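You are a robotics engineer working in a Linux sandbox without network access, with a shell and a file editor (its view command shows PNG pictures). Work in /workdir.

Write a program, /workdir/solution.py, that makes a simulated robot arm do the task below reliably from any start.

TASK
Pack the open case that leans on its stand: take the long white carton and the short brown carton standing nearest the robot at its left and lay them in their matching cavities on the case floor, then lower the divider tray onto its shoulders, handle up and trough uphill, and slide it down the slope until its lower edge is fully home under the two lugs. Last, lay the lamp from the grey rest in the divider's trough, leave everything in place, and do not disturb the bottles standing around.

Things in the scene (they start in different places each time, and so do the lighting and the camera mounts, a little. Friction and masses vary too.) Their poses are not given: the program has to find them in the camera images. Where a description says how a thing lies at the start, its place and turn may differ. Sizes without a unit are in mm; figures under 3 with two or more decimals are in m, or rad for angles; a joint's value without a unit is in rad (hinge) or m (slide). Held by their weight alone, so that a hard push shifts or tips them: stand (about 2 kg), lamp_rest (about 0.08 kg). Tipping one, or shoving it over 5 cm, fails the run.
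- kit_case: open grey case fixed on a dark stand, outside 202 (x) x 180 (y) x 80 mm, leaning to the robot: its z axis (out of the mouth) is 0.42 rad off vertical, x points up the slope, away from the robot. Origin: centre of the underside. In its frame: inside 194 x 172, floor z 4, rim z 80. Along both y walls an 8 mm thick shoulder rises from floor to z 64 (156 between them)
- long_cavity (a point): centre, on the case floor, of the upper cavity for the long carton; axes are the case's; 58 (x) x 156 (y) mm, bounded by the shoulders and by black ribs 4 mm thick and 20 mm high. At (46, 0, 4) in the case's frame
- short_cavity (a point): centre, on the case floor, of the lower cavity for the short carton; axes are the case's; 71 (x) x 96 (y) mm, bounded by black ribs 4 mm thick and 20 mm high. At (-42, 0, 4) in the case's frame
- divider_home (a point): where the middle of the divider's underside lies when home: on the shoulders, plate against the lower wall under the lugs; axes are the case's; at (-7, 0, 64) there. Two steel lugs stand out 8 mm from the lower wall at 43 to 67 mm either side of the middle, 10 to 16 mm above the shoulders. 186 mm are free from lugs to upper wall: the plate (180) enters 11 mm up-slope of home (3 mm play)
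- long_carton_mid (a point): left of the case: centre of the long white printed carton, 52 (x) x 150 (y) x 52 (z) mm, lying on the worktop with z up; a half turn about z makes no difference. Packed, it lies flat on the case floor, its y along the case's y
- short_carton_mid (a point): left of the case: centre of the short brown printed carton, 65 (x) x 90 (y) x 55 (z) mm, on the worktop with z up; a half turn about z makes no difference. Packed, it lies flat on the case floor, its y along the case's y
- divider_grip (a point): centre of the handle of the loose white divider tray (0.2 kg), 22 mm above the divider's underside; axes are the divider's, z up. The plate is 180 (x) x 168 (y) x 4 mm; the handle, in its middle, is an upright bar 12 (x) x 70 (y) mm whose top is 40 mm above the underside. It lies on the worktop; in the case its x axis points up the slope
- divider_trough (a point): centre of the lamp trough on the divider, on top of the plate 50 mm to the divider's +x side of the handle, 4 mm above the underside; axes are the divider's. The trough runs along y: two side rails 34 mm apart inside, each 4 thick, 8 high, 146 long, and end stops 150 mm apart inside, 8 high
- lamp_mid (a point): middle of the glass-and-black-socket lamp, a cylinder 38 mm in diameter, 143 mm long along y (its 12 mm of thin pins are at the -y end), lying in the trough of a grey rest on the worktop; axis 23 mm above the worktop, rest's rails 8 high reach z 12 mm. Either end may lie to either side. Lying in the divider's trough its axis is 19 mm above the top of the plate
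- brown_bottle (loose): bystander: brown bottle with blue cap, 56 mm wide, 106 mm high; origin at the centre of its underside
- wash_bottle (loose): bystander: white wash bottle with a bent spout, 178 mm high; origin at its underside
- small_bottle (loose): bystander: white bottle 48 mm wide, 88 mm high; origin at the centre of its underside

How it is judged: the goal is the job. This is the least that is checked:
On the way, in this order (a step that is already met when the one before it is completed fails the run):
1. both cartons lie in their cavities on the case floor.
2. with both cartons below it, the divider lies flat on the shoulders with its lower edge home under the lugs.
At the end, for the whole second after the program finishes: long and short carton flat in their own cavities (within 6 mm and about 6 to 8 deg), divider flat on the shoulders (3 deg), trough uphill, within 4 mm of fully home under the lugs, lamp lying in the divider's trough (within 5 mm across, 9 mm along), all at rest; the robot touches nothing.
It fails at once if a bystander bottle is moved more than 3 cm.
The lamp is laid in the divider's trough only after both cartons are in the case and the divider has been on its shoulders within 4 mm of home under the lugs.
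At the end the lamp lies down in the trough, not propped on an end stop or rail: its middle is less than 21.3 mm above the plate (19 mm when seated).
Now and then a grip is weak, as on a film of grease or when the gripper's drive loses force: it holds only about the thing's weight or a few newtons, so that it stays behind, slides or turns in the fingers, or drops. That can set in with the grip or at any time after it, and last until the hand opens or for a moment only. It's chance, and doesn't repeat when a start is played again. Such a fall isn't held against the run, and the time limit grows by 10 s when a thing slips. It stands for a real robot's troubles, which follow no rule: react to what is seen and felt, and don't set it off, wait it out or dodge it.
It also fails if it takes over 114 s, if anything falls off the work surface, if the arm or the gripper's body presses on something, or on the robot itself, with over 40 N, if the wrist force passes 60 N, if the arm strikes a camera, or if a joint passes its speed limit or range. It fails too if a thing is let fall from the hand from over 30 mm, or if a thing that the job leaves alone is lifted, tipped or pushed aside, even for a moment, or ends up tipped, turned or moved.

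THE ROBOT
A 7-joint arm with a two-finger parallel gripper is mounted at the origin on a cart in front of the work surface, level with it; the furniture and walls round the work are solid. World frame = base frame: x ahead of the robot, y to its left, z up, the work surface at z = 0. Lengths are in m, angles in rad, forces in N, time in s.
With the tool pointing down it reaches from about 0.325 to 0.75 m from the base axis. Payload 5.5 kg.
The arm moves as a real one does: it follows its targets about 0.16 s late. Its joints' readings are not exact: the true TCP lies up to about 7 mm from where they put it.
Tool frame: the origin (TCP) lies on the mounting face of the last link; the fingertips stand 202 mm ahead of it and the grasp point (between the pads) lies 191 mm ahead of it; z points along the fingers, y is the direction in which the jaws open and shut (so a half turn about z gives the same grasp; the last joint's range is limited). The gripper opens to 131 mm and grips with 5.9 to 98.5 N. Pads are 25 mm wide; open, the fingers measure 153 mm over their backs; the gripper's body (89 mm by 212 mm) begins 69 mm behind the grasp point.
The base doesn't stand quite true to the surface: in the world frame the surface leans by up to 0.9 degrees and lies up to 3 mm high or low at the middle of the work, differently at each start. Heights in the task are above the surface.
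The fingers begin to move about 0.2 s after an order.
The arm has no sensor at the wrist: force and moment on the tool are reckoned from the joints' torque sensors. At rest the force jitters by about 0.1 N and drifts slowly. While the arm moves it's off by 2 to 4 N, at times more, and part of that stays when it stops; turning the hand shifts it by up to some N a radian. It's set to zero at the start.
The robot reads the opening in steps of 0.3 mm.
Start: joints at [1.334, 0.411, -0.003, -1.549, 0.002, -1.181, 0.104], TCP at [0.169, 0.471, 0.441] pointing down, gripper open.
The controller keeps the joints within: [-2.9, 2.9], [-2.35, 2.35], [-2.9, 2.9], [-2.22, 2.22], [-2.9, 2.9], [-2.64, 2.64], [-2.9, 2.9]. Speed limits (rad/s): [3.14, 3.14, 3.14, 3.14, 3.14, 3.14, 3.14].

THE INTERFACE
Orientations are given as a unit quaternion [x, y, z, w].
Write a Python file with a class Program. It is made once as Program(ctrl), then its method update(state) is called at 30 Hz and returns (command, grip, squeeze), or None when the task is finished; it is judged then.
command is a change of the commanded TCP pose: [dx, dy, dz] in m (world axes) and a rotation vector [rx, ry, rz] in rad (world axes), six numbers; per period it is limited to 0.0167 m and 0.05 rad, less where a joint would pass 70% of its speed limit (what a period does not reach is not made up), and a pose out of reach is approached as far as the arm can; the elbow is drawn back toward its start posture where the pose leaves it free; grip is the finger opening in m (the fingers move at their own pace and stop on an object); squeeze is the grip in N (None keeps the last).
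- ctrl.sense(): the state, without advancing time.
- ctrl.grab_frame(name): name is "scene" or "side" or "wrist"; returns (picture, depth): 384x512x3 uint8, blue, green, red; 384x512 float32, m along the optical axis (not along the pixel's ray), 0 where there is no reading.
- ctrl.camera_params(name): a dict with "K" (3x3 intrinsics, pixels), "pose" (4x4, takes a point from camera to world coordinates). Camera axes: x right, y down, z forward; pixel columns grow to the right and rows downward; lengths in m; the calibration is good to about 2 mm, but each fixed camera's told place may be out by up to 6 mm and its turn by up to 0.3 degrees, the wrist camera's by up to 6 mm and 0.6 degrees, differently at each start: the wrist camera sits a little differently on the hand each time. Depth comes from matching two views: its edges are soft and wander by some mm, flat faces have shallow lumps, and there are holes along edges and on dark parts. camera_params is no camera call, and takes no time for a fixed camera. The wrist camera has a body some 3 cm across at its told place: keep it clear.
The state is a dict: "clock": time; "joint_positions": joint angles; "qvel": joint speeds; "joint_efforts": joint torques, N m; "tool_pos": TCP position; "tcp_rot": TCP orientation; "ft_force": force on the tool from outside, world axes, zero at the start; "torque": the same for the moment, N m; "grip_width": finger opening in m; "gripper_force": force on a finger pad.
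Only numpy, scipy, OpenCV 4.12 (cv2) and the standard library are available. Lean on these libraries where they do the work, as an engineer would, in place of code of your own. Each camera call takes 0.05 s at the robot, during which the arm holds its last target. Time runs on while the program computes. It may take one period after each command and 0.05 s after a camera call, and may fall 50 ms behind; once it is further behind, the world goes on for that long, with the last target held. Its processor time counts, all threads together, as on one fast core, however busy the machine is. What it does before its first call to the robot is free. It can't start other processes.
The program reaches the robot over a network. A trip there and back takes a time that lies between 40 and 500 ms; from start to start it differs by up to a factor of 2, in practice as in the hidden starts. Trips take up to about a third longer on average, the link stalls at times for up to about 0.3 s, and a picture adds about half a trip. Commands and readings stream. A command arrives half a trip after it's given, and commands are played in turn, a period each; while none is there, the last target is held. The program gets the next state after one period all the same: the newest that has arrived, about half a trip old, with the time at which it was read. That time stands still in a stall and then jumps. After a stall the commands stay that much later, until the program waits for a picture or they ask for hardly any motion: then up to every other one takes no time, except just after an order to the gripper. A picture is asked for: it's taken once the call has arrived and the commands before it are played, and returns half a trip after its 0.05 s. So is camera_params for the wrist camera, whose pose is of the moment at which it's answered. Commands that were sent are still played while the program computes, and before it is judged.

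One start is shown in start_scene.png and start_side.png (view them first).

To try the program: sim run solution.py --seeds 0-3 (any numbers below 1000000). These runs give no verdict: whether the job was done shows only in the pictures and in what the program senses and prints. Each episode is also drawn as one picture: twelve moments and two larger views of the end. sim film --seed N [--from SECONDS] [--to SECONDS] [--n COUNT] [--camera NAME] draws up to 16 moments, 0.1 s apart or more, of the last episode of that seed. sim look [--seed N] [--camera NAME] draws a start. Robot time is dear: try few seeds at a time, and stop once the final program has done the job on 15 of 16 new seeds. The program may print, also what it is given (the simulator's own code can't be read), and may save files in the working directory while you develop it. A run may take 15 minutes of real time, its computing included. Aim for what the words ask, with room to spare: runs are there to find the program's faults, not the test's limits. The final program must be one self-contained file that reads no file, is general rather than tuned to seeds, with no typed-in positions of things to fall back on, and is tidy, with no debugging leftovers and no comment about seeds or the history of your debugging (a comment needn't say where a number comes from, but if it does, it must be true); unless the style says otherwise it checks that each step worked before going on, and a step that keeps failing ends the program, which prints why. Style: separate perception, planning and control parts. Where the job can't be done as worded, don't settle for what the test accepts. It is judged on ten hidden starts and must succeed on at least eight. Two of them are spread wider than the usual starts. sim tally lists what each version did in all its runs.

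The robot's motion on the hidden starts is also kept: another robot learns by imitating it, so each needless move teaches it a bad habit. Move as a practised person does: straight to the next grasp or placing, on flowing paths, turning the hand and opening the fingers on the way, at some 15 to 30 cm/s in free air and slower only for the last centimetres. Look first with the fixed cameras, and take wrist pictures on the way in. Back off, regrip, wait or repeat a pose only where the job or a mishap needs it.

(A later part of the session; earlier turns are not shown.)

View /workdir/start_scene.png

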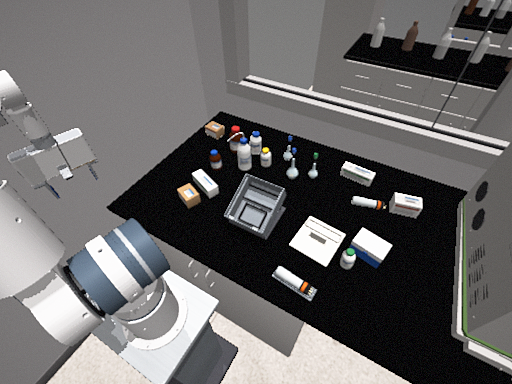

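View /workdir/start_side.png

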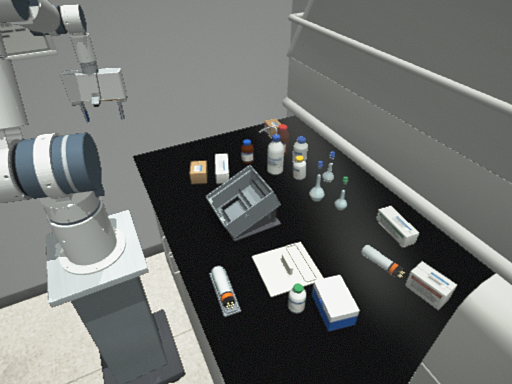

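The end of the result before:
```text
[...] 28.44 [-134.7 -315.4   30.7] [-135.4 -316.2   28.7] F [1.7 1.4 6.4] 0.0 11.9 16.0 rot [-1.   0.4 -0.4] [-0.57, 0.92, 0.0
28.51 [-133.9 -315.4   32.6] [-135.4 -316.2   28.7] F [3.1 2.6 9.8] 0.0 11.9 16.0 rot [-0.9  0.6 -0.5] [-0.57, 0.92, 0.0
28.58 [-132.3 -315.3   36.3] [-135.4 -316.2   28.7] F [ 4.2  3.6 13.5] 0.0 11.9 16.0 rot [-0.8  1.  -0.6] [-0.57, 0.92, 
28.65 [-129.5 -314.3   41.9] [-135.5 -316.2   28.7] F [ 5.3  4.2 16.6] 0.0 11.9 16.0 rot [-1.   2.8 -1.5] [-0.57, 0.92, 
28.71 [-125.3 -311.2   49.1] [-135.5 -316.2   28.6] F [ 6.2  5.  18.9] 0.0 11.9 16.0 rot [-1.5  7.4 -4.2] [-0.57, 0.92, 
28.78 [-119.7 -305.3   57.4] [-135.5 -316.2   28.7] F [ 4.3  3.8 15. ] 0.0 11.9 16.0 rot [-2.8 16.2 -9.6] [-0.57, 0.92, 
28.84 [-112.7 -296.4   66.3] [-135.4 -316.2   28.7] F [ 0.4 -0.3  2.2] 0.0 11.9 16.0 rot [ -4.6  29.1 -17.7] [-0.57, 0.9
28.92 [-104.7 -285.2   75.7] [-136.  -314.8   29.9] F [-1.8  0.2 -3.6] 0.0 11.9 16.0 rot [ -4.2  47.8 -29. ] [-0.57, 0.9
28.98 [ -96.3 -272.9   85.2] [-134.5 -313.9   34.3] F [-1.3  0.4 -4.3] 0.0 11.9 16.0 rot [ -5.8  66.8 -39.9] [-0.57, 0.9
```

```bash
cd /workdir && cat > dev/t18.py <<'E'
exec(open('solution.py').read())
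from scipy.optimize import least_squares
np.set_printoptions(precision=2,suppress=True,linewidth=200)
def ik(H):
    q0=START_POSTURE.copy();q0[0]=np.arctan2(H[1,3],H[0,3]);q0[6]=wrist_turn(H)
    def f(q):
        P=kinematics(q)[0];return np.r_[(P[:3,3]-H[:3,3])*1000,rotation_between(P,H)*300,.05*(q-START_POSTURE)]
    r=least_squares(f,q0,bounds=(-JOINT_LIMITS,JOINT_LIMITS));return np.linalg.norm(r.fun[:6]),r.x
for x in (.51,.48,.46,.44):
  for y,yaw in ((0,0),(0,.25),(0,-.25)):
    C=shift(x,y,.056)@turn(yaw*Z)@turn(-CASE_LEAN*Y);o=f'{x} {yaw:5}'
    for it in (SHORT,TRAY):
        g=[g for g in it.grasps if g.cost==0 and g.hand[0,1]>0][0]
        G=min((C@it.let_go@turn(k*np.pi*Z)@g.hand for k in (0,1)),key=lambda h:abs(wrist_turn(h)+1.5))
        for H in (G,aiming_pose(it,G,C[:3,2])):
            e,q=ik(H);o+=f' | {int(reachable(H))} {e:4.1f} q3 {q[2]:5.2f} q4 {q[3]:5.2f} q6 {q[5]:5.2f}'
    print(o)
E
python3 dev/t18.py; python3 - <<'E'
import pickle,numpy as np
for t in ('511_10','498_100'):
    R=pickle.load(open(f'/workdir/data/run_{t}.pkl','rb'));Q=np.array([s[0]['joint_positions'] for s in R['states']]);print(Q.min(0).round(2),Q.max(0).round(2))
    for v in R['views']: print(np.round(v[5]['joint_positions'],2))
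E
```

```text
0.51     0 | 1  0.0 q3 -0.15 q4 -2.22 q6 -0.03 | 1  0.0 q3 -0.49 q4 -2.22 q6 -0.24 | 1  0.0 q3 -0.17 q4 -2.22 q6 -0.15 | 1  0.0 q3 -0.12 q4 -2.21 q6 -0.31
0.51  0.25 | 1  0.0 q3  0.07 q4 -2.22 q6 -0.14 | 1  0.0 q3 -0.15 q4 -2.22 q6 -0.36 | 1  0.0 q3  0.13 q4 -2.22 q6 -0.24 | 1  0.0 q3 -0.06 q4 -2.08 q6 -0.46
0.51 -0.25 | 1  0.0 q3 -0.40 q4 -2.22 q6  0.03 | 1  0.0 q3 -0.63 q4 -2.22 q6 -0.22 | 1  0.0 q3 -0.37 q4 -2.22 q6 -0.13 | 1  0.0 q3 -0.40 q4 -2.22 q6 -0.26
0.48     0 | 1  0.0 q3 -0.22 q4 -2.22 q6 -0.08 | 1  0.0 q3 -0.67 q4 -2.22 q6 -0.26 | 1  0.0 q3 -0.29 q4 -2.22 q6 -0.16 | 1  0.0 q3 -0.28 q4 -2.22 q6 -0.31
0.48  0.25 | 0  1.3 q3 -0.07 q4 -2.22 q6 -0.20 | 1  0.0 q3 -0.36 q4 -2.22 q6 -0.38 | 1  0.0 q3 -0.03 q4 -2.22 q6 -0.26 | 1  0.0 q3 -0.12 q4 -2.13 q6 -0.46
0.48 -0.25 | 1  0.0 q3 -0.43 q4 -2.22 q6 -0.00 | 1  0.0 q3 -0.77 q4 -2.22 q6 -0.24 | 1  0.0 q3 -0.48 q4 -2.22 q6 -0.13 | 1  0.0 q3 -0.58 q4 -2.22 q6 -0.26
0.46     0 | 0  0.0 q3 -0.32 q4 -2.22 q6 -0.15 | 1  0.0 q3 -0.79 q4 -2.22 q6 -0.29 | 1  0.0 q3 -0.38 q4 -2.22 q6 -0.17 | 1  0.0 q3 -0.42 q4 -2.22 q6 -0.31
0.46  0.25 | 0  8.3 q3 -0.17 q4 -2.22 q6 -0.24 | 1  0.0 q3 -0.50 q4 -2.22 q6 -0.40 | 1  0.0 q3 -0.14 q4 -2.22 q6 -0.28 | 1  0.0 q3 -0.17 q4 -2.16 q6 -0.46
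0.46 -0.25 | 1  0.0 q3 -0.46 q4 -2.22 q6 -0.03 | 1  0.0 q3 -0.87 q4 -2.22 q6 -0.26 | 1  0.0 q3 -0.55 q4 -2.22 q6 -0.14 | 1  0.0 q3 -0.70 q4 -2.22 q6 -0.26
0.44     0 | 0  4.1 q3 -0.47 q4 -2.22 q6 -0.22 | 1  0.0 q3 -0.93 q4 -2.22 q6 -0.34 | 1  0.0 q3 -0.48 q4 -2.22 q6 -0.19 | 1  0.0 q3 -0.56 q4 -2.22 q6 -0.32
0.44  0.25 | 0 15.2 q3 -0.27 q4 -2.22 q6 -0.28 | 1  0.0 q3 -0.66 q4 -2.22 q6 -0.43 | 1  0.0 q3 -0.25 q4 -2.22 q6 -0.30 | 1  0.0 q3 -0.22 q4 -2.19 q6 -0.46
0.44 -0.25 | 1  0.0 q3 -0.51 q4 -2.22 q6 -0.06 | 1  0.0 q3 -0.97 q4 -2.22 q6 -0.30 | 1  0.0 q3 -0.62 q4 -2.22 q6 -0.15 | 1  0.0 q3 -0.82 q4 -2.22 q6 -0.28
[-0.62  0.24 -0.69 -2.22 -0.15 -1.34 -2.26] [ 1.33  1.04  0.15 -0.83  0.42  0.01  0.1 ]
[ 0.86  0.67  0.08 -1.42 -0.05 -1.06 -0.57]
[ 0.84  0.38 -0.58 -2.22  0.15 -0.22 -1.27]
[ 0.91  0.39 -0.69 -2.17  0.34 -0.28 -1.46]
[ 0.43  0.98  0.01 -0.83 -0.01 -1.34 -1.18]
[ 0.56  0.3  -0.36 -2.04 -0.07 -0.4  -1.16]
[ 0.65  0.34 -0.45 -2.02  0.04 -0.4  -1.23]
[-0.59  0.86  0.11 -1.1  -0.09 -1.18 -2.25]
[ 0.41  0.28 -0.34 -2.17  0.08 -0.28 -1.42]
[ 0.88  0.39 -0.65 -2.13  0.14 -0.31 -1.25]
[-0.4   0.6  -0.23 -1.69  0.17 -0.87 -1.99]
[ 0.5   0.28 -0.33 -2.09 -0.06 -0.37 -1.2 ]
[ 0.59  0.3  -0.41 -2.05 -0.   -0.39 -1.25]
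[-1.11  0.16 -0.78 -2.2  -0.3  -1.18 -2.89] [ 1.33  0.95  0.46 -1.16  0.65 -0.01  0.1 ]
[ 0.59  0.73  0.1  -1.32 -0.08 -1.09 -0.92]
[ 1.22  0.5  -0.64 -2.2  -0.08 -0.24 -0.64]
[ 1.31  0.56 -0.77 -2.12  0.21 -0.3  -0.91]
[ 0.92  0.75 -0.14 -1.36  0.1  -1.04 -0.92]
[ 0.92  0.45 -0.51 -2.   -0.13 -0.4  -0.78]
[ 1.04  0.49 -0.64 -1.98 -0.01 -0.4  -0.85]
[-0.35  0.83  0.08 -1.16 -0.07 -1.15 -1.91]
[ 0.96  0.43 -0.57 -2.17 -0.12 -0.26 -0.8 ]
[ 1.23  0.53 -0.72 -2.07  0.03 -0.36 -0.76]
[-1.1   0.35  0.46 -2.07  0.43 -0.79 -2.89]
[ 0.89  0.39 -0.45 -2.07 -0.29 -0.38 -0.63]
[ 0.96  0.42 -0.53 -2.03 -0.15 -0.4  -0.75]
```

```bash
cd /workdir && sed -i 's/shift(4 \* MM, 0.3 \* MM, 65.5/shift(4 * MM, 0, 65.5/' parts/1_model.py && cat parts/[1-4]*.py > solution.py && awk 'length>100{print FILENAME": "FNR": "length}' parts/*.py; python3 - <<'E'
import ast,re,collections
s=open('/workdir/solution.py').read();t=ast.parse(s)
names=[n.name for n in ast.walk(t) if isinstance(n,(ast.FunctionDef,ast.ClassDef))]+[x.id for n in t.body if isinstance(n,ast.Assign) for y in n.targets for x in ast.walk(y) if isinstance(x,ast.Name)]
print([n for n in names if len(re.findall(r'\b'+n+r'\b',s))<2])
E
cat > dev/ytilt.py <<'E'
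exec(open('/workdir/dev/wrap.py').read())
SHORT.grasps=[g for g in SHORT.grasps if abs(g.width-.09)<.001 and g.cost>1.05]
_r=reachable
def reachable(h): return _r(h) and h[2,2]<-.93
ITEMS=(SHORT,)
E
sim run dev/ytilt.py --seeds 7 2>&1 | cut -c1-170; sed -n '/^class Program/,$p' solution.py
```

```text
parts/1_model.py: 220: 101
parts/1_model.py: 242: 101
parts/1_model.py: 292: 101
parts/2_perc.py: 18: 102
parts/2_perc.py: 157: 104
parts/2_perc.py: 171: 101
parts/2_perc.py: 349: 101
parts/3_plan.py: 49: 102
parts/3_plan.py: 147: 101
parts/3_plan.py: 192: 101
parts/3_plan.py: 210: 103
parts/4_ctrl.py: 270: 101
['Program', 'update']
seed 7: ran (13.42 s, 0.53 s of it while the program computed)
  peaks (forces smoothed over 0.04 s; joint_speed as a share of its limit): {'wrist_N': 8.71, 'joint_speed': 0.21}
  printed:
          grasp short carton cost 1.10 at [ 0.  0. 11.] z [ 0.3  0.  -1. ] open 114 0.08s
       t=3.14 look [-0.  -0.3 -0.4] w 114.0 q [0.73, 0.86, 0.07, -1.05, 0.17, -1.44, 0.8]
          fit short carton score 0.98 moved [ -3.2 -10.6   4.3] [-18.2   8.2 -22.5]
          grasp short carton cost 1.10 at [ 0.  0. 11.] z [ 0.3  0.  -1. ] open 114 0.02s
       t=7.94 look [ 0.2 -0.2  0. ] w 89.8 q [0.39, 0.34, -0.22, -1.99, 0.06, -0.7, 0.25]
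          fit short carton score 0.99 moved [ 0.4 -0.   0.9] [  1.5 -14.1  -1. ]
          fit case score 1.00 moved [0.9 1.7 0.1] [ 13.8  -7.4 -11.5]
       t=11.88 look [-0.4 -0.4 -1. ] w 100.1 q [0.41, 0.3, -0.24, -2.0, 0.07, -0.71, 0.24]
          fit case score 1.00 moved [-0.2 -0.   0.3] [0.3 1.9 0.5]
          fit short carton score 1.00 moved [ 2.7 -0.9 -2. ] [-0.8 -0.   0.3]
    short carton: in place, off by -2.7, 0.9, 0.0 mm and 0.001 rad
    The case is packed.
    saved 511_10
seed 7 drawn, picture: /workdir/pics/film_37_7.png
1 run
class Program:
    """The job, step by step."""

    def __init__(self, ctrl):
        self.arm = Arm(ctrl)
        self.scene = None
        self.packed = set()
        self.steps = self.run()

    def update(self, state):
        self.arm.state = state
        command = next(self.steps, None)
        return None if command is None else (command, self.arm.opening, self.arm.squeeze)

    def run(self):
        try:
            self.scene = Scene([self.arm.fixed_view(name) for name in ("scene", "side")])
            for name, pose in self.scene.poses.items():
                if pose is None:
                    raise Failure(f"cannot find the {name}")
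            attempts = dict.fromkeys(ITEMS, 0)
            while item := next((item for item in ITEMS if item not in self.packed), None):
                if attempts[item] == ATTEMPTS:
                    raise Failure(f"the {item.name} is not in place after {ATTEMPTS} attempts")
                attempts[item] += 1
                try:
                    yield from self.pack(item)
                except Mishap as mishap:
                    print(f"{item.name}: {mishap}")
            print("The case is packed.")
        except Failure as failure:
            print(f"Stopped: {failure}.")

    def pack(self, item):
        """One attempt at bringing an item from where it lies to its seat."""
        pick = yield from self.reach(item)
        if item is TRAY and self.scene.divider_on_shoulders():
            gap = (pick.opening - pick.grasp.width) / 2
        else:
            yield from self.grip(pick)
            yield from self.place(item, pick)
            gap = RELEASE_GAP
        if item is TRAY:
            yield from self.slide_home(gap)
        yield from self.check(item)

    # ---- looking ---------------------------------------------------------------------

    def look(self, settle=0.2, exact=False):
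        view = yield from self.arm.look(settle, exact)
        self.scene.take_in(view)
        return view

    def assess(self, item):
        """Note whether an item that has just been measured lies in its seat."""
        error = self.scene.seat_error(item)
        seated = np.all(np.abs(error) <= item.tolerance)
        if seated != (item in self.packed) or not seated:
            print("{}: {}, off by {:.1f}, {:.1f}, {:.1f} mm and {:.3f} rad".format(
                item.name, "in place" if seated else "not in place", *error))
        (self.packed.add if seated else self.packed.discard)(item)

    def check(self, item):
        """Draw the open hand out of the case and see whether what it has put there lies right."""
        arm, scene = self.arm, self.scene
        case = scene.poses["case"]
        start = arm.target
        height = max(CASE_RIM + 75 * MM - apply(inv(case), start[:3, 3])[2], 30 * MM)
        yield from arm.follow([(raised(start, 25 * MM * case[:3, 2]), 0.12),
                               (raised(start, height * case[:3, 2]), 0.22)], blend=0.35)
        view = yield from self.look(settle=0.07)
        found = scene.locate_with_case(item, view)
        if item in (SHORT, LONG):
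            for other in self.packed & {SHORT, LONG}:
                if not scene.still_there(other, view) and scene.locate(other, view):
                    self.assess(other)
        if found:
            self.assess(item)
        else:
            yield from self.find_again(item, arm.hand[:3, 3])

    def find_again(self, item, place):
        """Look for a lost item round a place, then wherever the fixed cameras suggest."""
        arm, scene = self.arm, self.scene
        scene.poses[item.name] = None
        for camera in (None, "scene", "side"):
            for spot in [place] if camera is None else scene.sighting(item, arm.fixed_view(camera)):
                yield from self.travel(lookout_pose(spot, scene, arm.target), 0.09)
                view = yield from self.look()
                if scene.locate_with_case(item, view):
                    if scene.in_case(scene.poses[item.name]):
                        self.assess(item)
                    return
        raise Failure(f"cannot find the {item.name}")

    # ---- picking ---------------------------------------------------------------------

    def travel(self, goal, opening):
        """Take the empty hand over everything to a pose, setting the fingers on the way."""
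        outline = hand_points(max(opening, self.arm.opening))
        self.arm.opening = opening
        yield from self.arm.follow(transfer(self.arm.target, goal, outline, self.scene), blend=0.5)

    def plan_pick(self, item, doubt):
        pick = choose_pick(item, self.scene, self.arm.target, doubt)
        if pick is None:
            raise Failure(f"the {item.name} lies where the fingers cannot get round it")
        return pick

    def reach(self, item):
        """Bring the open fingers round the item, with a close look at it on the way in."""
        arm, scene = self.arm, self.scene
        pick = self.plan_pick(item, doubt=20 * MM)
        yield from self.travel(raised(pick.hand, HOVER * pick.up), pick.opening)
        in_case = scene.in_case(pick.pose)
        view = yield from self.look(exact=in_case)
        if not (scene.locate_with_case if in_case else scene.locate)(item, view):
            yield from self.find_again(item, pick.hand[:3, 3])
            raise Mishap("it was not where it was expected")
        scene.note_start(item.name)
        pick = self.plan_pick(item, doubt=8 * MM)
        hand, up, arm.opening = pick.hand, pick.up, pick.opening
        way = []
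        if (np.linalg.norm(np.cross(hand[:3, 3] - arm.target[:3, 3], up)) > 35 * MM
                or angle_between(hand, arm.target) > 0.5):
            way = transfer(arm.target, raised(hand, HOVER * up), hand_points(pick.opening), scene)
        above = raised(hand, 0.6 * HOVER * up)
        way += [(above, 0.2), (raised(hand, 15 * MM * up), 0.07 if in_case else 0.18), (hand, 0.07)]
        if not (yield from arm.follow(way, stop=arm.force_guard(up, 10.0))):
            yield from arm.follow([(above, 0.15)], blend=0.15)
            raise Mishap("the fingers met something on the way down")
        return pick

    def grip(self, pick):
        arm = self.arm
        yield from arm.close(pick.up)
        yield from arm.pause(0.4, lambda: arm.holds(pick.grasp))
        if not arm.holds(pick.grasp):
            yield from arm.open(max(pick.opening, arm.state["grip_width"] + 2 * RELEASE_GAP))
            yield from arm.follow([(raised(pick.hand, HOVER * pick.up), 0.15)])
            raise Mishap("the fingers did not close squarely on it")

    # ---- placing ---------------------------------------------------------------------

    def carry(self, item, grasp, way, goal, source=None):
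        """Take a held item along a way and on, over everything, to a hand pose."""
        arm = self.arm
        outline = np.vstack([hand_points(grasp.width), apply(inv(grasp.hand), item.shape.edge[::3])])
        way = way + transfer(way[-1][0] if way else arm.target, goal, outline, self.scene)
        if not (yield from arm.follow(way, blend=0.5, stop=lambda: not arm.holds(grasp))):
            yield from self.after_slip(item, source)

    def after_slip(self, item, source=None):
        """The fingers are empty: the item has stayed where it lay, or has to be looked for."""
        place = self.arm.hand[:3, 3]
        yield from self.arm.brake()
        print(f"{item.name}: it slipped out of the fingers")
        if source is not None and np.linalg.norm(place[:2] - source[:2, 3]) < 40 * MM:
            self.scene.poses[item.name] = source
        else:
            yield from self.find_again(item, place)
        raise Mishap("carrying on from where it lies")

    def place(self, item, pick):
        """Carry the gripped item to the case, aim it from a wrist picture, lower it and let go."""
        arm, scene, grasp = self.arm, self.scene, pick.grasp
        up = scene.poses["case"][:3, 2]
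        lift = way_out(item, pick, scene, arm.target)
        scene.forget(item.name)
        goal = placing_pose(item, grasp, scene, arm.target)
        if goal is None:
            yield from self.park(item, grasp, lift, pick.pose)
        yield from self.carry(item, grasp, lift, aiming_pose(item, goal, up), pick.pose)
        for looks in range(4):
            view = yield from self.look(exact=True)
            if not arm.holds(grasp):
                yield from self.after_slip(item)
            seen = scene.measure_held(item, arm.hand, grasp, view)
            # What shows of the case past the divider tells its place well, but hardly its lean.
            turns = ANY_TURN if item is not TRAY else YAW_ONLY if looks else NO_TURN
            if not scene.measure("case", view, turns):
                print("The case is hard to make out: aiming at where it was last seen.")
            goal = None if seen is None else placing_pose(item, seen, scene, arm.target)
            grasp = seen or grasp
            if goal is None:
                break
            if angle_between(goal, arm.target) > 0.15:
                print(f"{item.name}: it has turned in the fingers")
                yield from arm.follow([(aiming_pose(item, goal, up), 0.12)])
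            elif (yield from self.lower(item, grasp, goal)):
                scene.poses[item.name] = goal @ inv(grasp.hand)
                arm.squeeze = LIGHT_SQUEEZE
                yield from arm.open(grasp.width + 2 * RELEASE_GAP)
                return
            else:
                yield from self.back_out(item, grasp, goal, up)
        yield from self.park(item, grasp, [(raised(arm.target, 50 * MM * up), 0.12)])

    def back_out(self, item, grasp, goal, up):
        """Go back up to the aiming pose after a descent that failed."""
        arm = self.arm
        held = arm.holds(grasp)
        if not held:
            arm.opening = grasp.width
        yield from arm.follow([(raised(goal, item.approach * up), 0.15),
                               (aiming_pose(item, goal, up), 0.15)], blend=0.15)
        if not held:
            yield from self.after_slip(item)
        print(f"{item.name}: it met something on the way in")

    def lower(self, item, grasp, goal):
        """Line up over the opening and go straight in; False if it jams or is lost."""
        arm, case = self.arm, self.scene.poses["case"]
        way = way_in(item, goal, case, arm.state["joint_positions"])
        blocked = arm.force_guard(case[:3, 2], 6.0)

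        def trouble():
            return blocked() or not arm.holds(grasp)

        def down():
            return (arm.hand[:3, 3] - goal[:3, 3]) @ case[:3, 2] < 3.5 * MM
        if (yield from arm.follow(way, stop=trouble)):
            yield from arm.pause(1.0, lambda: trouble() or down())
        return arm.holds(grasp) and down()

    def park(self, item, grasp, way, source=None):
        """Put an item that cannot go in as it is held back where it first lay."""
        arm, scene = self.arm, self.scene
        goal = parking_pose(item, grasp, scene, arm.target)
        yield from self.carry(item, grasp, way, raised(goal, 45 * MM * Z), source)
        blocked = arm.force_guard(Z, 6.0)
        yield from arm.follow([(goal, 0.04)], stop=lambda: blocked() or not arm.holds(grasp))
        yield from arm.open(grasp.width + 3 * RELEASE_GAP)
        scene.poses[item.name] = goal @ inv(grasp.hand)
        yield from arm.follow([(raised(goal, 0.07 * Z), 0.15)])
        raise Mishap("put down for a better grasp")

    def slide_home(self, gap):
        """Push the divider down the slope with one finger on its handle, then take it off."""
        arm, scene = self.arm, self.scene
        uphill = scene.poses["case"][:3, 0]
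        home = raised(arm.target, -(scene.seat_error(TRAY)[0] * MM + gap) * uphill)
        arm.squeeze = LIGHT_SQUEEZE
        yield from arm.follow([(raised(home, 3 * MM * uphill), 0.045),
                               (raised(home, -1 * MM * uphill), 0.015)],
                              blend=0.2, stop=arm.force_guard(uphill, 6.0))
        scene.poses["divider"] = scene.poses["case"] @ TRAY.seat
        arm.opening += 14 * MM
        yield from arm.pause(0.2)
```

```bash
cd /workdir && cat > dev/t19.py <<'E'
import pickle,sys
exec(open('solution.py').read())
np.set_printoptions(precision=1,suppress=True,linewidth=200)
for tag in sys.argv[1:]:
    R=pickle.load(open(f'data/run_{tag}.pkl','rb'));sc=Scene([View(*f) for f in R['fixed'][:2]]);j=len(R['views'])-1
    im,dp,K,P,H,st=R['views'][j];v=View(im,dp,K,P,nearest=.11);v.keep(~on_hand(apply(inv(H),v.points),st['grip_width']));sc.take_in(v)
    F={f[1]:f[3] for f in R['fits'] if f[0]==j};sc.poses.update(F);o=tag
    for dx in (0,.005,-.003):
        for it in ITEMS[:3]: sc.poses[it.name]=F['case']@shift(dx*(it is TRAY))@it.seat
        ok=sc.measure('divider',v);o+=f" | {ok} {agreement(DIVIDER,sc.poses['divider'],v):.2f} {sc.seat_error(TRAY)*[1,1,1,1000]}"
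    print(o,sc.seat_error(BULB)*[1,1,1,1000])
E
python3 dev/t19.py 553_28 613_-40 631_73 640_80 595_-19 dropA12 498_100 640_-37 640_-60; for a in 1_model:220 1_model:242 1_model:292 2_perc:18 2_perc:157 2_perc:171 2_perc:349 3_plan:49 3_plan:147 3_plan:192 3_plan:210 4_ctrl:270; do sed -n "${a#*:}p" parts/${a%:*}.py; done
```

```text
553_28 | True 1.00 [0.3 1.1 0.3 2.5] | True 0.98 [0.3 6.5 0.3 2.2] | True 0.98 [0.3 6.6 0.3 2.1] [-2.2 -3.1 -0.1  6.1]
613_-40 | True 1.00 [0.3 1.7 0.3 3.4] | True 1.00 [0.3 0.7 0.3 3.5] | True 1.00 [0.3 0.8 0.3 3.8] [-2.2  0.6 -0.1  6.7]
631_73 | True 1.00 [0.1 1.9 0.3 4.3] | True 1.00 [0.1 0.8 0.3 7.6] | True 1.00 [0.  2.1 0.3 4.8] [-1.8  3.4 -0.2  4.7]
640_80 | True 0.99 [0.3 1.5 0.5 3. ] | True 0.99 [0.3 0.7 0.5 2.3] | True 0.99 [0.3 1.7 0.5 3.3] [-2.2  1.4 -0.3  7.6]
595_-19 | True 0.98 [0.1 6.6 0.5 2.6] | True 1.00 [0.1 1.3 0.6 4.6] | True 0.98 [0.1 6.6 0.5 2.7] [-2.1 -4.1 -0.3  4.1]
dropA12 | True 1.00 [0.4 0.8 0.1 3.5] | True 1.00 [0.4 0.8 0.1 3.5] | True 1.00 [0.4 1.1 0.1 3.7] [-2.1  1.7 -0.3  6.9]
498_100 | True 1.00 [ 0.3 -2.5 -0.2  5.6] | True 1.00 [ 0.3 -2.5 -0.2  5.5] | True 1.00 [ 0.3 -2.5 -0.2  5.7] [-2.1  3.  -0.1  7.2]
640_-37 | True 1.00 [ 0.3 -4.1  0.3  4.9] | True 1.00 [ 0.6 -0.4  0.2  5.3] | True 1.00 [ 0.3 -4.1  0.3  5. ] [-2.2  4.2 -0.2  7.2]
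640_-60 | True 0.99 [0.2 1.2 0.5 6.6] | True 0.99 [0.2 0.9 0.4 4.7] | True 0.99 [0.1 1.  0.4 4.7] [-2.   1.5 -0.4  7.8]
    finger = (x < 16 * MM) & (y > opening / 2 - 2 * MM) & (y < opening / 2 + 17 * MM) & (z < 14 * MM)
                  width * MM, cost + abs(height - heights[0]) / 30 + abs(slide) / 40 + 2 * abs(tilt))
            grasps=grasps(X, 52, (11, 20), (0, -15, 15, -30, 30), TILTS) + edge_grasps(X, 52, 5, 45),
        self.image, self.depth, self.matrix, self.pose = image.astype(np.float32), depth, matrix, pose
    apart = np.where(np.isnan(steps[:, None]), offsets / reach, (offsets - steps[:, None]) / (1.5 * MM))
    facing = np.flatnonzero(np.any([shape.facing(apply(inv(guess), view.eye)) for view in views], 0))
        planes = [fit_worktop(view.points[in_work_area(view.points)], np.zeros(3)) for view in views]
        joints = np.clip(joints + step * min(1, 0.4 / max(np.abs(step).max(), 1e-9)), -limits, limits)
            options += [(cost + extra, Pick(grasp, found @ alias, grasp.width + 2 * gap, along_pads))
    """Waypoints (pose, speed) of the lowest arch that takes the outline's points over everything."""
    return [(raised(pose, up * Z), FREE_SPEED) for pose, up in zip(poses, lift)] + [(goal, FREE_SPEED)]
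        outline = np.vstack([hand_points(grasp.width), apply(inv(grasp.hand), item.shape.edge[::3])])
```

```bash
cd /workdir && cat > dev/edit5.py <<'E'
from ed import sub
sub('parts/1_model.py',
("    finger = (x < 16 * MM) & (y > opening / 2 - 2 * MM) & (y < opening / 2 + 17 * MM) & (z < 14 * MM)",
 "    beyond_pad = y - opening / 2\n    finger = (x < 16 * MM) & (beyond_pad > -2 * MM) & (beyond_pad < 17 * MM) & (z < 14 * MM)"),
("                  width * MM, cost + abs(height","                  width * MM,\n                  cost + abs(height"),
("(0, -15, 15, -30, 30), TILTS) + edge_grasps","(0, -15, 15, -30, 30), TILTS)\n            + edge_grasps"),
("tolerance=(2.5, 3.5, 2.5, 0.035)","tolerance=(2.5, 10, 2.5, 0.035)"),
)
sub('parts/2_perc.py',
("        self.image, self.depth, self.matrix, self.pose = image.astype(np.float32), depth, matrix, pose\n        self.eye = pose[:3, 3]",
 "        self.image, self.depth = image.astype(np.float32), depth\n        self.matrix, self.pose, self.eye = matrix, pose, pose[:3, 3]"),
("    apart = np.where(np.isnan(steps[:, None]), offsets / reach, (offsets - steps[:, None]) / (1.5 * MM))",
 "    apart = np.where(np.isnan(steps[:, None]), offsets / reach,\n                     (offsets - steps[:, None]) / (1.5 * MM))"),
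("    facing = np.flatnonzero(np.any([shape.facing(apply(inv(guess), view.eye)) for view in views], 0))",
 "    eyes = [apply(inv(guess), view.eye) for view in views]\n    facing = np.flatnonzero(np.any([shape.facing(eye) for eye in eyes], axis=0))"),
("np.zeros(3)) for view in views]","np.zeros(3))\n                  for view in views]"),
("""        self.poses[name] = pose
        return True
""","""        self.poses[name] = pose
        if name == "divider" and self.divider_on_shoulders():
            # Its sides show badly against the shoulders, but the walls leave it little play.
            aside = self.seat_error(TRAY)[1]
            self.poses[name] = pose @ shift(y=(np.clip(aside, -1.5, 1.5) - aside) * MM)
        return True
"""),
)
sub('parts/3_plan.py',
("        joints = np.clip(joints + step * min(1, 0.4 / max(np.abs(step).max(), 1e-9)), -limits, limits)",
 "        joints = np.clip(joints + step * 0.4 / max(np.abs(step).max(), 0.4), -limits, limits)"),
("            options += [(cost + extra, Pick(grasp, found @ alias, grasp.width + 2 * gap, along_pads))\n                        for gap, extra in ((12 * MM, 0.0), (5 * MM, 0.25))]",
 "            for gap, extra in ((12 * MM, 0.0), (5 * MM, 0.25)):\n                pick = Pick(grasp, found @ alias, grasp.width + 2 * gap, along_pads)\n                options.append((cost + extra, pick))"),
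("that takes the outline's points over everything.","that takes an outline over everything."),
("    return [(raised(pose, up * Z), FREE_SPEED) for pose, up in zip(poses, lift)] + [(goal, FREE_SPEED)]",
 "    arch = [raised(pose, up * Z) for pose, up in zip(poses, lift)]\n    return [(pose, FREE_SPEED) for pose in arch + [goal]]"),
)
sub('parts/4_ctrl.py',
("        outline = np.vstack([hand_points(grasp.width), apply(inv(grasp.hand), item.shape.edge[::3])])\n        way = way + transfer(way[-1][0] if way else arm.target, goal,",
 "        outline = np.vstack([hand_points(grasp.width),\n                             apply(inv(grasp.hand), item.shape.edge[::3])])\n        way = way + transfer(way[-1][0], goal,"),
("""                    self.assess(other)
""","""                    self.assess(other)
        elif item is BULB and scene.measure("divider", view):
            self.assess(TRAY)
"""),
("""        for looks in range(4):
            view = yield from self.look(exact=True)
            if not arm.holds(grasp):
                yield from self.after_slip(item)
            seen = scene.measure_held(item, arm.hand, grasp, view)
            # What shows of the case past the divider tells its place well, but hardly its lean.
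            turns = ANY_TURN if item is not TRAY else YAW_ONLY if looks else NO_TURN
            if not scene.measure("case", view, turns):
                print("The case is hard to make out: aiming at where it was last seen.")
            goal""","""        for looks in range(4):
            seen = yield from self.take_aim(item, grasp, again=looks > 0)
            goal"""),
("    def back_out(",'''    def take_aim(self, item, grasp, again):
        """Measure the case and the held item; returns the true grasp, None if it is unclear."""
        view = yield from self.look(exact=True)
        if not self.arm.holds(grasp):
            yield from self.after_slip(item)
        seen = self.scene.measure_held(item, self.arm.hand, grasp, view)
        turns = ANY_TURN
        if item is TRAY:    # what shows of the case past it tells its place, but hardly its lean
            turns = YAW_ONLY if again else NO_TURN
        if not self.scene.measure("case", view, turns):
            print("The case is hard to make out: aiming at where it was last seen.")
        return seen

    def back_out('''),
("""        if not arm.holds(grasp):
            return False""","") if False else ("    def grip(self, pick):\n","    def grip(self, pick):\n        \"\"\"Close the fingers and check by their opening that they have the item.\"\"\"\n"),
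)
E
PYTHONPATH=dev python3 dev/edit5.py && cat parts/[1-4]*.py > solution.py && awk 'length>100{print FILENAME": "FNR": "length}' solution.py; python3 dev/t19.py 553_28 595_-19 640_-37; python3 dev/t5.py | grep -c True; grep -n "#" solution.py | grep -v "====" | cut -c1-140 | head -70; sim run solution.py --seeds 100-103
```

```text
553_28 | True 1.00 [0.3 1.1 0.3 2.5] | True 1.00 [0.3 1.5 0.3 2.2] | True 1.00 [0.3 1.5 0.3 2.1] [-2.2  2.  -0.1  6.1]
595_-19 | True 1.00 [0.1 1.5 0.5 2.6] | True 1.00 [0.1 1.3 0.6 4.6] | True 1.00 [0.1 1.5 0.5 2.7] [-2.1  1.  -0.3  4.1]
640_-37 | True 1.00 [ 0.3 -1.5  0.3  4.9] | True 1.00 [ 0.6 -0.4  0.2  5.3] | True 1.00 [ 0.3 -1.5  0.3  5. ] [-2.2  1.6 -0.2  7.2]
48
73:# Shapes
181:    *[box((-97, 97), (78 * s, 86 * s), (4, 64), 1) for s in SIDES],              # shoulders
182:    *[box((-97, -89), (43 * s, 67 * s), (74, 80), 1) for s in SIDES],            # lugs
183:    *[box((46 + 29 * s, 46 + 33 * s), (-78, 78), (4, 24), -1) for s in SIDES],   # ribs
190:    box((-6, 6), (-35, 35), (4, 40)),                                            # handle
191:    *[box((50 + 17 * s, 50 + 21 * s), (-73, 73), (4, 12)) for s in SIDES],       # rails
192:    *[box((33, 67), (75 * s, 79 * s), (4, 12)) for s in SIDES])                  # end stops
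193:LAMP = Shape(cylinder(19, (-59.5, -28.5)), cylinder(17.7, (-28.5, 21)),          # socket, neck
194:             cylinder(18.8, (21, 71.5)))                                         # bulb
195:LAMP_BAND = -41 * MM                                                             # orange ring
197:GRASP_POINT = 191 * MM      # ahead of the TCP
234:    hand: np.ndarray        # in the item's frame
269:    host: str               # the thing it is packed into
270:    seat: np.ndarray        # its packed pose in the host's frame
271:    let_go: np.ndarray      # where it is released, in the host's frame
272:    approach: float         # height over that from which it is aimed
273:    narrows: float          # height over it from which there is little play
274:    creep: float            # speed from there on
275:    tolerance: tuple        # largest accepted error along x, y, z (mm) and in angle
277:    aliases: tuple          # turns that leave its shape as it is
278:    reversible: bool        # a half turn about z makes no difference
307:ITEMS = (SHORT, LONG, TRAY, BULB)       # in packing order
312:# Perception
315:WORK_RADIUS = (0.25, 0.82)      # the ring round the base in which the job's things can lie
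317:CONFIRMED = 0.85                # least agreement between a pose and a wrist picture
318:WIDE = np.array([30, 30, 25, 25, 20, 20, 15, 15, 12, 10, 10, 8, 8]) * MM    # gates of a fit
762:            # Its sides show badly against the shoulders, but the walls leave it little play.
818:        if not case_seen:       # the item, lying where it was not expected, has misled the fit
858:# Planning
867:HOVER = 105 * MM            # height over a grasp from which the item is looked at
868:HEADROOM = 25 * MM          # kept over obstacles on the way
869:ELBOW_ROOM = 20 * MM        # kept beside them
870:RELEASE_GAP = 5 * MM        # how far each finger opens to let go
963:    pose: np.ndarray        # of the item
965:    up: np.ndarray          # the way in and out, along the pads
1059:    # The goal is known to be free, however near it is to things.
1073:    # With the elbow at its stop the arm has to swivel fast, and strays unless given time.
1117:# Control
1121:SQUEEZE = 16.0              # low enough that a jammed thing slips before the wrist is overloaded
1283:    # ---- looking ---------------------------------------------------------------------
1334:    # ---- picking ---------------------------------------------------------------------
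1382:    # ---- placing ---------------------------------------------------------------------
1439:        if item is TRAY:    # what shows of the case past it tells its place, but hardly its lean
seed 100: ran (49.13 s, 1.48 s of it while the program computed)
  peaks (forces smoothed over 0.04 s; joint_speed as a share of its limit): {'wrist_N': 18.43, 'joint_speed': 0.6}
  printed:
    short carton: in place, off by -2.4, 0.5, -0.3 mm and 0.008 rad
    long carton: in place, off by -2.7, 1.3, 0.7 mm and 0.003 rad
    divider: in place, off by 0.0, 0.5, 0.6 mm and 0.009 rad
    lamp: in place, off by -2.0, 2.1, -0.5 mm and 0.006 rad
    The case is packed.
seed 101: ran (46.77 s, 1.45 s of it while the program computed)
  peaks (forces smoothed over 0.04 s; joint_speed as a share of its limit): {'wrist_N': 20.0, 'joint_speed': 0.36}
  printed:
    short carton: in place, off by -2.4, 0.2, -0.1 mm and 0.008 rad
    long carton: in place, off by -2.5, 1.1, 0.6 mm and 0.008 rad
    divider: in place, off by 0.0, 0.2, 0.1 mm and 0.006 rad
    lamp: in place, off by -2.2, 1.3, -0.4 mm and 0.007 rad
    The case is packed.
seed 102: ran (49.27 s, 1.48 s of it while the program computed)
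  peaks (forces smoothed over 0.04 s; joint_speed as a share of its limit): {'wrist_N': 15.57, 'joint_speed': 0.42}
  printed:
    short carton: in place, off by -2.5, 3.9, -0.2 mm and 0.011 rad
    long carton: in place, off by -2.5, 1.6, 0.2 mm and 0.010 rad
    divider: in place, off by 0.1, 1.5, -0.2 mm and 0.007 rad
    lamp: in place, off by -2.1, 2.1, 0.0 mm and 0.005 rad
    The case is packed.
seed 103: ran (47.68 s, 1.5 s of it while the program computed)
  peaks (forces smoothed over 0.04 s; joint_speed as a share of its limit): {'wrist_N': 22.65, 'joint_speed': 0.35}
  printed:
    short carton: in place, off by -2.5, -0.4, -0.1 mm and 0.007 rad
    long carton: in place, off by -2.6, 1.1, 0.7 mm and 0.005 rad
    divider: in place, off by -0.1, -0.4, 0.8 mm and 0.007 rad
    lamp: in place, off by -2.1, -0.7, -0.4 mm and 0.008 rad
    The case is packed.
seed 100 drawn, picture: /workdir/pics/film_41_100.png
seed 101 drawn, picture: /workdir/pics/film_41_101.png
seed 102 drawn, picture: /workdir/pics/film_41_102.png
seed 103 drawn, picture: /workdir/pics/film_41_103.png
4 run
```

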